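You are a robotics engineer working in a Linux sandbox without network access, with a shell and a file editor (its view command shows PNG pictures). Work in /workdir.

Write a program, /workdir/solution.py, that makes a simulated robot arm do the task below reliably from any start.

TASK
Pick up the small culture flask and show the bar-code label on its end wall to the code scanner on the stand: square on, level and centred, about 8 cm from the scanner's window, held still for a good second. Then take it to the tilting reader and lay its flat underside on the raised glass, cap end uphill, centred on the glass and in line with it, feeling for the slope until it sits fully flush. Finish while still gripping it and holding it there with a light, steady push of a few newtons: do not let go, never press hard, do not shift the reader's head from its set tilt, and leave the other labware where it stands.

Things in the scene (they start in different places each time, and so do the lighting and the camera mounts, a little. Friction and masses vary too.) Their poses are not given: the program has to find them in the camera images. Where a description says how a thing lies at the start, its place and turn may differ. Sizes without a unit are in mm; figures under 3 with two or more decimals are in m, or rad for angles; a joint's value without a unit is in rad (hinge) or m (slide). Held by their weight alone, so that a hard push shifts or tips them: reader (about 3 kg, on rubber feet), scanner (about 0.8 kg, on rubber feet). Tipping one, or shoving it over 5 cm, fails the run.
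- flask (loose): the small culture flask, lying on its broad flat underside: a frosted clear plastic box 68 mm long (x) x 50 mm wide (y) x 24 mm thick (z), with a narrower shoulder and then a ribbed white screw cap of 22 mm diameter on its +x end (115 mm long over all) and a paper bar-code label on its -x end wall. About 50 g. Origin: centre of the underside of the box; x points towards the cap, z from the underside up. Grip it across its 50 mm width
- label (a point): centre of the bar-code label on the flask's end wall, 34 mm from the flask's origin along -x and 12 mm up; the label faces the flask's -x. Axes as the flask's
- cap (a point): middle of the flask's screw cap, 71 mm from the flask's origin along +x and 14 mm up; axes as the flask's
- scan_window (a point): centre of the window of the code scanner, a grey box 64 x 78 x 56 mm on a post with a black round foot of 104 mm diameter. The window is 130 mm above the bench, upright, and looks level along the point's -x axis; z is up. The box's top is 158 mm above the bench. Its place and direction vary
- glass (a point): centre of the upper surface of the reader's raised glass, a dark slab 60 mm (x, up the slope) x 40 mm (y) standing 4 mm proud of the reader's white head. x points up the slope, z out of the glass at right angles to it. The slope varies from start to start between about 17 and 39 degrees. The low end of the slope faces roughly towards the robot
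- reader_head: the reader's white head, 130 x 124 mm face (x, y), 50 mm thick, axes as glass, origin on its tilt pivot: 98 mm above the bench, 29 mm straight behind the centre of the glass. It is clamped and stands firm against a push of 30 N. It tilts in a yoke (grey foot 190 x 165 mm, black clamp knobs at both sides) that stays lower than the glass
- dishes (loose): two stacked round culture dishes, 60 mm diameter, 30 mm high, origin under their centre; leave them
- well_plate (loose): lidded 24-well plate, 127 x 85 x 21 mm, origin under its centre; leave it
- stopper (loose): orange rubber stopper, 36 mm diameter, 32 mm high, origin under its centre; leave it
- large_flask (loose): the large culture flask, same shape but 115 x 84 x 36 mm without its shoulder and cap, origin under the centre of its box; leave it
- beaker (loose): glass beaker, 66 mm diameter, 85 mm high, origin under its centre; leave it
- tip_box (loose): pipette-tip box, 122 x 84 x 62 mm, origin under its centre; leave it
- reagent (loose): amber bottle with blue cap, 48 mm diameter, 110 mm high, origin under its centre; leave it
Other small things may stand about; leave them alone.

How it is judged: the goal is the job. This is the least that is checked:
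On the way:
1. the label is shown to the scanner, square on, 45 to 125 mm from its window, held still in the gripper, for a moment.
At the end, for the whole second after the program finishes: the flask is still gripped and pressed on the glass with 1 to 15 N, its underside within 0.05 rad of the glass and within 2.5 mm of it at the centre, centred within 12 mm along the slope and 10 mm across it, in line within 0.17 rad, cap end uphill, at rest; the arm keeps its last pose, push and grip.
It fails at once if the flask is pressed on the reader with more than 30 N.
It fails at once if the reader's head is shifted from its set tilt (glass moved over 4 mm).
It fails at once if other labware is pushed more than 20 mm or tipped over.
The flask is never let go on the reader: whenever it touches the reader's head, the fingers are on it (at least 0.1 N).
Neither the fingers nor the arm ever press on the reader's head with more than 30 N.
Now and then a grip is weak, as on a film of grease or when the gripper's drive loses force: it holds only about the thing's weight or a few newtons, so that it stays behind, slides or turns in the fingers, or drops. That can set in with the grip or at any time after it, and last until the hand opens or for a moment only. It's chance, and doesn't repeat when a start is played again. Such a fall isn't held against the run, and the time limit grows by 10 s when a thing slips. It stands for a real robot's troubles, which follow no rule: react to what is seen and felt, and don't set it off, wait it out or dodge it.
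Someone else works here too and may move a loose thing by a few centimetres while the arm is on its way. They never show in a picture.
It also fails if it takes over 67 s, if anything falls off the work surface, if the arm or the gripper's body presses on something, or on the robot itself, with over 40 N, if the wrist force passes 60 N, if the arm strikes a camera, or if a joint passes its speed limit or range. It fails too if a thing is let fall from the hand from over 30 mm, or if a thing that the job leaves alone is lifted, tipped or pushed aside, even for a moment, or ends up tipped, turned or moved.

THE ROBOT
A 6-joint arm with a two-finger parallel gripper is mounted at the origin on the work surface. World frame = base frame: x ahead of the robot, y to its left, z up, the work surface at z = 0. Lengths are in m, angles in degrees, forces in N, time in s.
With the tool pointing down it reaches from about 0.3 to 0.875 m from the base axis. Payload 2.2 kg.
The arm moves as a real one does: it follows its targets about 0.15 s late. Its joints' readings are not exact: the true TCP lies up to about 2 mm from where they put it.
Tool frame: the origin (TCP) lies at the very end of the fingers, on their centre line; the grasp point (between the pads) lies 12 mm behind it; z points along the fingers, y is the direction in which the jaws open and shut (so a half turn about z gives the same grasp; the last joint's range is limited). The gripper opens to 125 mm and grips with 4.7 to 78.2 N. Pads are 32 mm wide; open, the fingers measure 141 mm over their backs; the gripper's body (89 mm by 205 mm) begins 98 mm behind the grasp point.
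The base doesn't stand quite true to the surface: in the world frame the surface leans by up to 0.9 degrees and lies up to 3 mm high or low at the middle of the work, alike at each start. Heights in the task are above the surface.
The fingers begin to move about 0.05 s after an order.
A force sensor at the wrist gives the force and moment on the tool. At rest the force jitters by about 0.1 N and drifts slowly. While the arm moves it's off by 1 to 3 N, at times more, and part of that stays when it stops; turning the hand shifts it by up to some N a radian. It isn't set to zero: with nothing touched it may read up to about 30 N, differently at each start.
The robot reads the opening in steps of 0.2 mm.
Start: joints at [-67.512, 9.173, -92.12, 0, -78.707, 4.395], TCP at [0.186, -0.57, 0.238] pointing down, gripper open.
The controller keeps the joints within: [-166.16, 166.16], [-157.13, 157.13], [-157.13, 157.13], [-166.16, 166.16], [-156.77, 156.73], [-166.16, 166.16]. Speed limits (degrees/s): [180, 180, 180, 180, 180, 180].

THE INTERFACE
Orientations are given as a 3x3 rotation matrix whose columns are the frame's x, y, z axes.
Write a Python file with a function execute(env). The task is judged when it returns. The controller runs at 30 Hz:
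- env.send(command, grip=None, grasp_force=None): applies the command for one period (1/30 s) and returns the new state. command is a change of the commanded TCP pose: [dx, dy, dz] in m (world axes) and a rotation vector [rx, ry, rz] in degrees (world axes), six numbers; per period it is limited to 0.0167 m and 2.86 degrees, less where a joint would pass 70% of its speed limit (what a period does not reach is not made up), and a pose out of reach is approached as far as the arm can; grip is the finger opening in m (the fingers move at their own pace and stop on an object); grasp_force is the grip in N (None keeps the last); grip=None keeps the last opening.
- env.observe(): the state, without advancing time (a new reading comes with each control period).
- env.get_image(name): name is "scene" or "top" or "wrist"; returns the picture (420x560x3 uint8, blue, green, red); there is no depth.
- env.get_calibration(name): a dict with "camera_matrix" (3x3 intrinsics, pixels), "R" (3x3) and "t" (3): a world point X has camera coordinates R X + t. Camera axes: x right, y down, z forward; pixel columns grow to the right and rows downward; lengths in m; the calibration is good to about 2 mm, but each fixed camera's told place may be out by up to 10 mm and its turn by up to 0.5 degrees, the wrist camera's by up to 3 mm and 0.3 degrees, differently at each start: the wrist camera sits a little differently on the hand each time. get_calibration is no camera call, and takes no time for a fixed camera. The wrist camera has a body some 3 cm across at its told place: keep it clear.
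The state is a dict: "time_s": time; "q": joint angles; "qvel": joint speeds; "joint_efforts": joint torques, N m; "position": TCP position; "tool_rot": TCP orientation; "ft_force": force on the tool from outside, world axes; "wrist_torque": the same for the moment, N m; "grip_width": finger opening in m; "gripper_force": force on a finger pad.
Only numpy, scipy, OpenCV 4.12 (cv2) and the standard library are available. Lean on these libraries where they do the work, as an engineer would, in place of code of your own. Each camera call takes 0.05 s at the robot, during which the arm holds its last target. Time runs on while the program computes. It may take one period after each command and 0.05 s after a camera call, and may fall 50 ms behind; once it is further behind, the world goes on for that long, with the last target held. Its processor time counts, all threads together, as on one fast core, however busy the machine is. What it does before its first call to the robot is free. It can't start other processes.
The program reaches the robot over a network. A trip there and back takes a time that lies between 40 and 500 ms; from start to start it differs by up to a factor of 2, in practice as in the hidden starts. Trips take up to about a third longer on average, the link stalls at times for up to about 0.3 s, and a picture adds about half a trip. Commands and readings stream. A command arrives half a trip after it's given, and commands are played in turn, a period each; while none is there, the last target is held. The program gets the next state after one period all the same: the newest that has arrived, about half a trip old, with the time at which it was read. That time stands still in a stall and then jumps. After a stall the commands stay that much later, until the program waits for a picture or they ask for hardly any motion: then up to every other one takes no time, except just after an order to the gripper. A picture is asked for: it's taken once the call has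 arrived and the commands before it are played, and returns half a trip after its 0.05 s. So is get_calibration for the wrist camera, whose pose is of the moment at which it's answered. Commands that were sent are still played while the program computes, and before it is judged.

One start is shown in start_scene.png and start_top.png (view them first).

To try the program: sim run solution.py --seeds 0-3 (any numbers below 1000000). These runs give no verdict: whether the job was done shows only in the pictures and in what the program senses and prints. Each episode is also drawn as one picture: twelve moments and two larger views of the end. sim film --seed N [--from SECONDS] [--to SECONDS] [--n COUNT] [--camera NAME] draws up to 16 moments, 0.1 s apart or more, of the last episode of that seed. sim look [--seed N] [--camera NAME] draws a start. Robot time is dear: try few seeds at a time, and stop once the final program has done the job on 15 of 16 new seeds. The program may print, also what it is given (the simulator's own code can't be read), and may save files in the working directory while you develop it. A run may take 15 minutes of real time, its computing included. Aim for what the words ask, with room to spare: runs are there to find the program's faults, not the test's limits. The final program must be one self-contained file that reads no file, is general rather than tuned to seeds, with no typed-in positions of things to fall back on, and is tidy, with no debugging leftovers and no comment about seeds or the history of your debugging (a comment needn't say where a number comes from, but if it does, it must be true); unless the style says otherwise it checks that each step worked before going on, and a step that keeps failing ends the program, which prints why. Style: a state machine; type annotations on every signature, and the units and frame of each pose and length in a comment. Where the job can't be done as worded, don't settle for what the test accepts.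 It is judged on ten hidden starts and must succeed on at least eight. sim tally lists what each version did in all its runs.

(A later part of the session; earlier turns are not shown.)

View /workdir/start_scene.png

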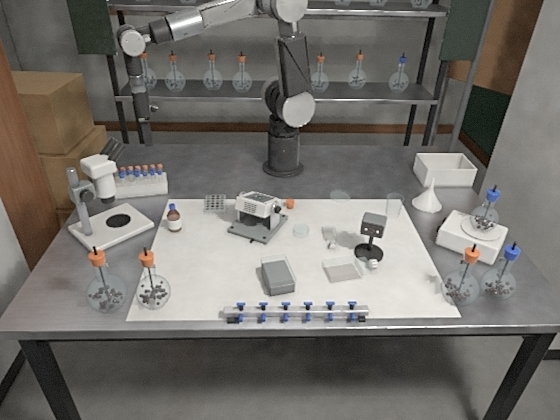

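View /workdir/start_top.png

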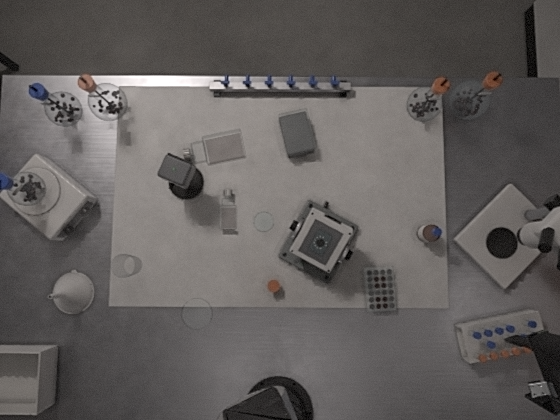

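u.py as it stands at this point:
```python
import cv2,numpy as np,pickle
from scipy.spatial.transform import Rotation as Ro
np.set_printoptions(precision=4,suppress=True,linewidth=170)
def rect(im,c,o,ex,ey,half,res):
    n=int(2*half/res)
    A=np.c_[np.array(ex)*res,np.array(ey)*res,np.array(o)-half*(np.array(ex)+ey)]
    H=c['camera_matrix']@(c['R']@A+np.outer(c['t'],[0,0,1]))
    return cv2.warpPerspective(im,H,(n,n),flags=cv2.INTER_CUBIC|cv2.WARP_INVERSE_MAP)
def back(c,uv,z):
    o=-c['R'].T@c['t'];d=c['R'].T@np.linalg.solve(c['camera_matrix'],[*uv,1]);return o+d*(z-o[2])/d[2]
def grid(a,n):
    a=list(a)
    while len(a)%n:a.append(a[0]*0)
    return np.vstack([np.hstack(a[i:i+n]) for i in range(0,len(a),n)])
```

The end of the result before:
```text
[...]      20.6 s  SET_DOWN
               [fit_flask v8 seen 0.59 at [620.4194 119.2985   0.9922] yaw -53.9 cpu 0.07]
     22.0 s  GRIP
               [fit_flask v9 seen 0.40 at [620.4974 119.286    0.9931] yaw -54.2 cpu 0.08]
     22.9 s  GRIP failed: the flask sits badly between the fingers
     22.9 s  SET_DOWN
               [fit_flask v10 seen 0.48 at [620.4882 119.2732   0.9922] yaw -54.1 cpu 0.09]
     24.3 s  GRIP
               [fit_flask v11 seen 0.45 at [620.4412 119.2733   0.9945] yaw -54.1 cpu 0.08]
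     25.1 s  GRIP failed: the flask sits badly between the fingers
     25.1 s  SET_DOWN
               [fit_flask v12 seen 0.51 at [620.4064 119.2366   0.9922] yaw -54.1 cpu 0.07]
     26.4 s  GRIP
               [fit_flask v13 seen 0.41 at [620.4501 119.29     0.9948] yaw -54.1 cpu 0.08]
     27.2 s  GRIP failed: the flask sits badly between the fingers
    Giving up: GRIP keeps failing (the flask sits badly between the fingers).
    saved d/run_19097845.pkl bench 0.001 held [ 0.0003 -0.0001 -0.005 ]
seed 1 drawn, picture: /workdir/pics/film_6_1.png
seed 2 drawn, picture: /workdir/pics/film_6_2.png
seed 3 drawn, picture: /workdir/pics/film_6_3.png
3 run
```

```bash
cd /workdir; cat > an.py <<'E'
import sys
from u import *
exec(open('p1.py').read()+open('p2.py').read())
def loadrun(n):
    D=pickle.load(open(n if 'pkl' in n else f'd/run_{n}.pkl','rb'));D['V']=[View(*v[:3]) for v in D['views']];return D
def hand(s):
    T=np.eye(4);T[:3,:3]=s['tool_rot'];T[:3,3]=s['position'];return T@HAND
def trace(D,t0,t1,n=8):
    L=[l for l in D['log'] if t0<l[0]['time_s']<t1];k=[1e3]*3+[57.3]*3
    for i in range(0,len(L)-n,n):
        s,T,_=L[i+n//2];l=np.mean([x[2] for x in L[i:i+n]],0);h=hand(s);F=l[:3]@h[:3,:3];M=l[3:]@h[:3,:3]+np.cross([0,0,SENSOR_HEIGHT]-D['held'][:3,3],F)
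        print(round(s['time_s'],1),(difference(D['glass'],h@D['held'])*k).round(2)[:5],(difference(D['glass'],T@D['held'])*k).round(2)[2:5],'F',F.round(1),'cop',(np.array([-M[1],M[0]])/max(F[2],1)*1e3).round(),round(s['gripper_force'],1))
def crops(D,idx,T=None):
    o=[]
    for i in idx:
        v=D['V'][i];im=cv2.resize(np.clip(v.image[80:330,220:400]*1.3,0,255).astype('uint8'),None,fx=2.5,fy=2.5,interpolation=cv2.INTER_CUBIC)
        if T is not None:
          for p in v.project(transform(T,FLASK_EDGES.points)):cv2.circle(im,tuple(((p-[220,80]+.5)*2.5-.5).round().astype(int)),1,(0,0,255),-1)
        o.append(im)
    return o
E
python3 - <<'E'
from an import *
D=loadrun('19175576');trace(D,33,64,11);print();D2=loadrun('19175831');trace(D2,36,50,11)
D3=loadrun('19097845')
cv2.imwrite('a.png',grid(crops(D3,[4,5,6,7],pose((.6204,.1193,.001),np.radians(-54)))+crops(D,[13,14,15,16]),4))
E
```

View /workdir/a.png

```text
33.2 [ 0.11  0.05  1.92  0.01 -0.01] [ 1.41  0.   -0.  ] F [-0.1 -0.2  0.2] cop [31. 45.] 35.0
33.6 [-0.09 -0.03  1.04 -0.    0.01] [ 0.51  0.   -0.  ] F [-0.2 -0.1  0.2] cop [56. 31.] 35.0
33.9 [-0.01 -0.01  0.14 -0.    0.  ] [-0.36  0.   -0.  ] F [-0.1 -0.2  0.1] cop [20. 52.] 35.0
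34.3 [ 0.08  0.02 -0.66  0.   -0.  ] [-1.17  0.   -0.  ] F [-0.1 -0.3  0.1] cop [27. 74.] 35.0
34.7 [ 0.15  0.05 -1.23 -0.   -0.  ] [-1.32  0.   -0.  ] F [-0.9 -0.   3.7] cop [32.  2.] 35.0
35.0 [ 0.25  0.03 -1.36  0.01 -0.08] [-1.41  0.02 -0.23] F [-1.8  0.5  8.8] cop [27. -5.] 35.0
35.4 [ 0.89 -0.49 -1.38  0.   -0.35] [-1.4  -0.04 -0.43] F [-1.2  1.4  8.4] cop [  4. -12.] 35.0
35.8 [ 0.95 -0.62 -1.39 -0.07 -0.48] [-1.34 -0.08 -0.41] F [-0.7  1.   7.7] cop [-18.   4.] 35.0
36.1 [ 1.   -0.61 -1.37 -0.07 -0.49] [-1.29 -0.05 -0.33] F [-0.7  0.9  7.7] cop [-17.   7.] 35.0
36.5 [ 1.   -0.57 -1.37 -0.06 -0.48] [-1.24 -0.01 -0.26] F [ 0.1 -0.3  7.9] cop [-19.   9.] 35.0
36.9 [ 0.93 -0.5  -1.4  -0.04 -0.42] [-1.19  0.02 -0.18] F [ 0.6 -1.2  7.8] cop [-16.   4.] 35.0
37.2 [ 0.94 -0.47 -1.38 -0.02 -0.36] [-1.13  0.02 -0.12] F [ 0.6 -1.   7.3] cop [-4. -7.] 35.0
37.6 [ 0.94 -0.47 -1.38 -0.02 -0.33] [-1.08 -0.01 -0.12] F [ 0.6 -1.   6.8] cop [ 5. -6.] 35.0
38.0 [ 0.92 -0.48 -1.39 -0.03 -0.32] [-1.03 -0.03 -0.12] F [ 0.7 -0.9  6.5] cop [ 4. -5.] 35.0
38.3 [ 0.88 -0.47 -1.37 -0.03 -0.31] [-1.   -0.04 -0.12] F [ 0.9 -0.3  5.2] cop [ 9. -4.] 35.0
38.7 [-0.09 -0.64 -1.3  -0.08 -0.13] [-1.02 -0.05 -0.15] F [ 0.8 -0.1  3.5] cop [17. 10.] 35.0
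39.1 [-0.4  -0.36 -1.27 -0.09 -0.1 ] [-1.09 -0.   -0.2 ] F [ 0.5 -0.6  3.4] cop [21. 11.] 35.0
39.4 [-0.47  0.09 -1.19 -0.   -0.13] [-1.17  0.02 -0.24] F [-0.  -0.1  0.6] cop [32. -2.] 35.0
39.8 [-0.18  0.35 -1.2   0.05 -0.22] [-1.3   0.02 -0.24] F [-0.1  0.   0.2] cop [17. -9.] 35.0
40.2 [-0.11  0.43 -1.26  0.07 -0.23] [-1.4   0.02 -0.24] F [-0.1 -0.1  0.2] cop [28. 14.] 35.0
40.5 [ 0.14  0.38 -1.23  0.06 -0.27] [-1.54  0.02 -0.24] F [-0.2 -0.1  0.2] cop [46. 29.] 35.0
40.9 [ 0.26  0.19 -1.33  0.05 -0.27] [-1.66  0.02 -0.24] F [-0.6  0.3  2.3] cop [ 41. -19.] 35.0
41.3 [ 0.45  0.07 -1.38  0.02 -0.28] [-1.76 -0.03 -0.3 ] F [-1.4  0.9  6.7] cop [ 19. -18.] 35.0
41.6 [ 0.89 -0.35 -1.41 -0.05 -0.36] [-1.71 -0.09 -0.33] F [-1.7  1.6  9.5] cop [ 7. -6.] 35.0
42.0 [ 1.   -0.51 -1.42 -0.09 -0.39] [-1.59 -0.09 -0.34] F [-1.6  1.6 10. ] cop [-1.  8.] 35.0
42.4 [ 1.05 -0.5  -1.4  -0.09 -0.4 ] [-1.45 -0.06 -0.34] F [-1.5  1.5 10. ] cop [-3. 10.] 35.0
42.7 [ 1.06 -0.53 -1.39 -0.09 -0.41] [-1.32 -0.03 -0.34] F [-1.2  1.3  9. ] cop [-4. 11.] 35.0
43.1 [ 1.08 -0.56 -1.37 -0.08 -0.42] [-1.24  0.02 -0.33] F [0.  0.5 6.3] cop [-12.  13.] 35.0
43.5 [ 0.4  -0.22 -1.37  0.01 -0.37] [-1.23  0.04 -0.3 ] F [ 0.7 -0.7  4.8] cop [-5. -7.] 35.0
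43.8 [ 0.13  0.01 -1.37  0.05 -0.34] [-1.25  0.01 -0.3 ] F [ 1.  -0.5  4.4] cop [ -1. -10.] 35.0
44.2 [-0.15 -0.04 -1.37  0.04 -0.3 ] [-1.27 -0.02 -0.3 ] F [0.9 0.2 4. ] cop [ 13. -10.] 35.0
44.6 [-0.38 -0.1  -1.36 -0.03 -0.29] [-1.32 -0.06 -0.34] F [ 0.6 -0.1  2.8] cop [18. -0.] 35.0
44.9 [-0.39 -0.14 -1.36 -0.08 -0.3 ] [-1.41 -0.04 -0.39] F [ 0.2 -0.   1.9] cop [21. 24.] 35.0
45.3 [-0.36 -0.13 -1.38 -0.08 -0.31] [-1.5  -0.02 -0.4 ] F [-0.7 -0.3  3.8] cop [17. 22.] 35.0
45.7 [-0.23 -0.06 -1.4  -0.05 -0.36] [-1.53  0.05 -0.43] F [-1.4 -1.   7.6] cop [ 0. 10.] 35.0
46.0 [-0.13  0.05 -1.4  -0.01 -0.41] [-1.47  0.07 -0.43] F [-1.  -1.3  7. ] cop [-9. -3.] 35.0
46.4 [-0.11  0.1  -1.39  0.03 -0.41] [-1.42  0.06 -0.41] F [-1.1 -1.2  7.2] cop [-5. -6.] 35.0
46.8 [-0.11  0.1  -1.4   0.03 -0.41] [-1.38  0.05 -0.41] F [-1.1 -1.2  7.3] cop [-6. -6.] 35.0
47.3 [-0.11  0.12 -1.39  0.03 -0.41] [-1.38  0.05 -0.41] F [-1.1 -1.2  7.3] cop [-7. -6.] 35.0
47.7 [-0.09  0.11 -1.37  0.03 -0.42] [-0.74  0.05 -0.41] F [-1.  -1.2  6.6] cop [-8. -6.] 35.0
48.1 [-2.88 -1.67 13.99 -0.09 -0.16] [55.31  0.05 -0.41] F [ 0.7 -0.2 -0.8] cop [-210.   62.] 35.0
48.4 [ 0.47 -0.07 63.42  0.11 -0.53] [72.77  0.05 -0.41] F [-0.1 -0.3  0.7] cop [14. 84.] 35.0
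48.8 [ 0.3  -0.78 82.78 -0.08 -0.04] [99.53  0.   -0.  ] F [ 0.1 -0.2 -0. ] cop [-39.  51.] 35.0
49.2 [ 2.63  2.28 88.37  0.23 -0.29] [47.45  0.   -0.  ] F [ 0.6 -0.4  1. ] cop [-168.  122.] 35.0
49.5 [-1.36  0.66 23.05 -0.01  0.23] [ 8.  0. -0.] F [-0.4 -0.3 -0.8] cop [111.  82.] 35.0
49.9 [ 0.65  0.64  8.79  0.05 -0.05] [ 8.  0. -0.] F [ 0.1 -0.2  0.2] cop [-35.  69.] 35.0
50.4 [ 0.02  0.01  8.05  0.   -0.  ] [ 8.  0. -0.] F [ 0.  -0.2  0.3] cop [-15.  55.] 35.0
50.8 [-0.01 -0.02  8.   -0.    0.  ] [ 7.37  0.   -0.  ] F [0.1 0.  0.2] cop [-27. -12.] 35.0
51.2 [-0.04 -0.02  6.68 -0.    0.01] [ 5.78  0.   -0.  ] F [-0.1  0.2 -0. ] cop [ 32. -62.] 35.0
51.5 [ 0.02  0.01  5.17  0.   -0.  ] [ 4.19  0.   -0.  ] F [-0.   0.1 -0.1] cop [  1. -17.] 35.0
51.9 [-0.03  0.    3.55  0.    0.  ] [ 3.  0. -0.] F [-0.1  0.1 -0.1] cop [ 19. -29.] 35.0
52.3 [ 0.07  0.04  2.69  0.   -0.01] [ 2.16  0.   -0.  ] F [-0.1  0.1 -0.2] cop [ 19. -22.] 35.0
52.6 [ 0.11  0.03  1.9   0.01 -0.01] [ 1.36  0.   -0.  ] F [-0.1  0.  -0. ] cop [17. -2.] 35.0
53.0 [-0.11 -0.04  0.93 -0.    0.01] [ 0.45  0.   -0.  ] F [-0.1  0.2 -0.1] cop [ 34. -48.] 35.0
53.4 [-0.    0.03  0.12  0.   -0.  ] [-0.43  0.   -0.  ] F [-0.1  0.1 -0. ] cop [ 42. -29.] 35.0
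53.7 [ 0.1   0.05 -0.69  0.01 -0.01] [-1.23  0.   -0.  ] F [-0.2  0.1  0. ] cop [ 47. -28.] 35.0
54.1 [ 0.14  0.05 -1.26 -0.   -0.  ] [-1.34 -0.02 -0.04] F [-1.   0.2  3.8] cop [ 47. -13.] 35.0
54.5 [ 0.75 -0.37 -1.38 -0.05 -0.16] [-1.47 -0.12 -0.28] F [-1.7  1.3  8.1] cop [30. -3.] 35.0
54.8 [ 0.9  -0.48 -1.38 -0.14 -0.41] [-1.48 -0.11 -0.48] F [-1.3  1.4  8.4] cop [-1.  9.] 35.0
55.2 [ 0.9  -0.48 -1.37 -0.1  -0.52] [-1.41 -0.08 -0.44] F [-0.9  1.4  7.7] cop [-18.   1.] 35.0
55.6 [ 0.95 -0.46 -1.35 -0.1  -0.53] [-1.36 -0.08 -0.37] F [-0.6  1.2  7.5] cop [-19.   0.] 35.0
55.9 [ 0.92 -0.46 -1.37 -0.09 -0.51] [-1.32 -0.08 -0.28] F [-0.1  0.2  8.1] cop [-19.   1.] 35.0
56.3 [ 0.9  -0.38 -1.38 -0.1  -0.45] [-1.26 -0.07 -0.2 ] F [ 0.3 -0.8  7.7] cop [-15.   5.] 35.0
56.7 [ 0.88 -0.36 -1.39 -0.09 -0.38] [-1.2  -0.04 -0.15] F [ 0.4 -0.8  7.1] cop [-5.  4.] 35.0
57.0 [ 0.87 -0.34 -1.39 -0.06 -0.35] [-1.15 -0.03 -0.15] F [ 0.4 -0.7  6.6] cop [ 2. -3.] 35.0
57.4 [ 0.9  -0.37 -1.38 -0.06 -0.35] [-1.11 -0.05 -0.15] F [ 0.6 -0.7  6.2] cop [ 2. -5.] 35.0
57.8 [ 0.78 -0.32 -1.37 -0.06 -0.32] [-1.09 -0.06 -0.15] F [ 0.9 -0.1  4.8] cop [ 10. -14.] 35.0
58.3 [-0.16 -0.3  -1.29 -0.07 -0.13] [-1.09 -0.06 -0.15] F [0.6 0.4 3. ] cop [ 43. -19.] 35.0
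58.7 [-0.22 -0.3  -1.28 -0.08 -0.12] [-1.1  -0.06 -0.16] F [0.5 0.4 2.3] cop [ 37. -24.] 35.0
59.1 [-0.43  0.01 -1.23 -0.15 -0.13] [-1.35 -0.25 -0.37] F [-0.1 -0.   1.4] cop [ 65. -17.] 35.0
59.4 [-0.22  0.04 -1.31 -0.25 -0.31] [-1.46 -0.24 -0.39] F [-0.8  0.2  2.6] cop [28.  7.] 35.0
59.8 [ 0.03  0.04 -1.35 -0.23 -0.47] [-1.57 -0.22 -0.53] F [-1.4  0.4  5.6] cop [-6.  6.] 35.0
60.2 [ 0.02  0.01 -1.36 -0.22 -0.52] [-1.57 -0.21 -0.53] F [-1.8  0.2  7.6] cop [-13.  12.] 35.0
60.7 [ 0.02  0.02 -1.37 -0.22 -0.52] [-1.57 -0.21 -0.53] F [-1.8  0.2  7.7] cop [-13.   9.] 35.0
61.1 [ 0.04  0.01 -1.36 -0.22 -0.52] [-1.55 -0.17 -0.5 ] F [-1.9  0.2  7.6] cop [-10.   9.] 35.0
61.4 [ 0.16  0.14 -1.34 -0.2  -0.53] [-1.53 -0.05 -0.42] F [-0.6 -0.8  6.7] cop [-18.  18.] 35.0
61.8 [ 0.17  0.22 -1.39 -0.02 -0.48] [-1.57  0.12 -0.28] F [ 0.4 -0.8  8.4] cop [-20.  -7.] 35.0
62.2 [ 0.18  0.23 -1.37  0.08 -0.36] [-1.54  0.05 -0.17] F [-0.8 -1.1  8.6] cop [  2. -17.] 35.0
62.5 [ 0.22  0.27 -1.4   0.06 -0.31] [-1.47 -0.07 -0.21] F [-1.3 -0.4  9.3] cop [ 10. -20.] 35.0
62.9 [ 0.39  0.24 -1.4  -0.02 -0.36] [-1.42 -0.2  -0.28] F [-1.5  0.3  6.7] cop [  7. -11.] 35.0
63.3 [ 0.43  0.27 -1.37 -0.18 -0.36] [-1.4  -0.22 -0.29] F [-0.4  0.5  5.9] cop [-3. 10.] 35.0

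36.2 [ 0.06  0.13  2.87  0.02 -0.01] [2.32 0.   0.  ] F [-0.2  0.1  0. ] cop [ 64. -24.] 35.0
36.5 [ 0.01  0.09  2.13  0.01 -0.  ] [1.58 0.   0.  ] F [-0.2 -0.1  0.1] cop [61. 30.] 35.0
36.9 [-0.03  0.1   1.35  0.01  0.  ] [0.86 0.   0.  ] F [-0.1  0.1  0. ] cop [ 37. -19.] 35.0
37.3 [-0.01  0.08  0.78  0.01  0.01] [0.23 0.   0.  ] F [-1.  0.  3.] cop [46.  9.] 35.0
37.6 [ 0.    0.12  0.69 -0.    0.01] [ 0.55  0.13 -0.21] F [-2.1 -0.2  6.9] cop [35. 15.] 35.0
38.0 [ 1.19  0.53  0.63  0.16 -0.26] [ 0.44  0.23 -0.34] F [0.4 0.  1.9] cop [19. 21.] 35.0
38.4 [ 0.36  0.24  0.55  0.25 -0.37] [ 0.3   0.33 -0.41] F [0.2 0.4 2.5] cop [29. 18.] 35.0
38.8 [ 0.33  0.08  0.47  0.38 -0.49] [ 0.12  0.51 -0.59] F [-0.1  0.3  5.1] cop [ 3. 19.] 35.0
39.1 [ 0.34  0.11  0.4   0.57 -0.62] [ 0.07  0.73 -0.58] F [-0.   0.3  7.8] cop [-18.   2.] 35.0
39.5 [ 0.34  0.07  0.41  0.74 -0.61] [ 0.12  0.69 -0.5 ] F [0.5 0.5 9. ] cop [-18. -14.] 35.0
39.9 [ 0.32  0.09  0.41  0.74 -0.6 ] [ 0.18  0.6  -0.42] F [0.7 0.4 8.8] cop [-17. -15.] 35.0
40.2 [ 0.2  -0.09  0.4   0.69 -0.53] [ 0.23  0.51 -0.35] F [0.5 1.4 6.8] cop [-11. -12.] 35.0
40.6 [ 0.17 -0.25  0.37  0.57 -0.39] [ 0.27  0.46 -0.33] F [-0.6  1.9  8.8] cop [12.  6.] 35.0
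41.0 [ 0.2  -0.22  0.39  0.54 -0.39] [ 0.35  0.49 -0.36] F [-0.6  1.8  8.6] cop [14. 11.] 35.0
41.3 [ 0.2  -0.22  0.38  0.54 -0.39] [ 0.43  0.53 -0.4 ] F [-0.7  1.8  8.5] cop [15. 13.] 35.0
41.7 [ 0.21 -0.23  0.39  0.54 -0.39] [ 0.51  0.58 -0.43] F [-0.6  1.7  8.5] cop [15. 14.] 35.0
42.0 [ 0.25 -0.29  0.41  0.54 -0.4 ] [ 0.57  0.63 -0.47] F [-0.2  0.9  6. ] cop [17. 15.] 35.0
42.4 [-0.22 -0.22  0.42  0.62 -0.45] [ 0.56  0.68 -0.5 ] F [ 0.9 -0.2  3.4] cop [-9. -7.] 35.0
42.8 [-0.47 -0.09  0.43  0.66 -0.45] [ 0.5   0.64 -0.48] F [ 0.5 -0.6  3.1] cop [ -2. -16.] 35.0
43.2 [-0.49 -0.09  0.4   0.66 -0.45] [ 0.43  0.58 -0.47] F [ 0.2 -0.1  3.4] cop [-11. -15.] 35.0
43.5 [-0.33 -0.33  0.4   0.59 -0.47] [ 0.36  0.52 -0.46] F [-0.6  0.3  4.2] cop [-1. -5.] 35.0
43.8 [-0.29 -0.29  0.4   0.51 -0.45] [ 0.36  0.53 -0.46] F [-1.1 -1.   7.3] cop [ 4. 13.] 35.0
44.3 [-0.26 -0.27  0.41  0.49 -0.43] [ 0.4   0.57 -0.46] F [-1.3 -1.3  8. ] cop [ 6. 16.] 35.0
44.6 [-0.17 -0.18  0.42  0.51 -0.44] [ 0.46  0.63 -0.47] F [-0.6 -1.6  7.2] cop [ 6. 18.] 35.0
45.0 [-0.27  0.51  0.39  0.63 -0.43] [ 0.5   0.69 -0.48] F [ 0.2 -2.   7.4] cop [5. 0.] 35.0
45.4 [-0.3   0.69  0.39  0.66 -0.43] [ 0.57  0.67 -0.48] F [ 0.2 -2.   7.5] cop [  5. -10.] 35.0
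45.7 [-0.31  0.77  0.41  0.68 -0.44] [ 0.61  0.64 -0.48] F [-0.  -1.3  5.9] cop [  7. -14.] 35.0
46.1 [-0.23  0.78  0.45  0.71 -0.47] [ 0.6   0.59 -0.51] F [-0.5  0.1  2.5] cop [  9. -18.] 35.0
46.5 [ 0.56  0.14  0.6   0.61 -0.56] [ 0.5   0.56 -0.51] F [-0.2 -0.1 -0.1] cop [40. 13.] 35.0
46.8 [ 0.19 -0.07  0.49  0.58 -0.54] [ 0.36  0.56 -0.51] F [-0.2  0.  -0. ] cop [ 59. -23.] 35.0
47.2 [ 0.24 -0.12  0.5   0.58 -0.54] [ 0.22  0.56 -0.51] F [-0.3  0.  -0.1] cop [ 65. -13.] 35.0
47.6 [ 0.24 -0.12  0.48  0.57 -0.54] [ 0.08  0.56 -0.51] F [-0.3  0.   0.7] cop [ 36. -10.] 35.0
47.9 [ 0.24 -0.13  0.39  0.56 -0.52] [-0.01  0.59 -0.51] F [-0.7 -0.2  6.1] cop [-4. 12.] 35.0
48.3 [ 0.3  -0.09  0.4   0.56 -0.52] [ 0.03  0.63 -0.51] F [-0.8 -0.2  8.3] cop [-4. 10.] 35.0
48.6 [ 0.32 -0.08  0.4   0.57 -0.52] [ 0.12  0.66 -0.51] F [-0.5 -0.8  8.2] cop [-3.  7.] 35.0
49.0 [ 0.29 -0.02  0.39  0.59 -0.52] [ 0.2   0.68 -0.51] F [-0.  -1.4  8.1] cop [-7.  1.] 35.0
49.4 [ 0.31  0.08  0.41  0.61 -0.52] [ 0.27  0.68 -0.49] F [ 0.2 -1.5  8. ] cop [-8. -3.] 35.0
```

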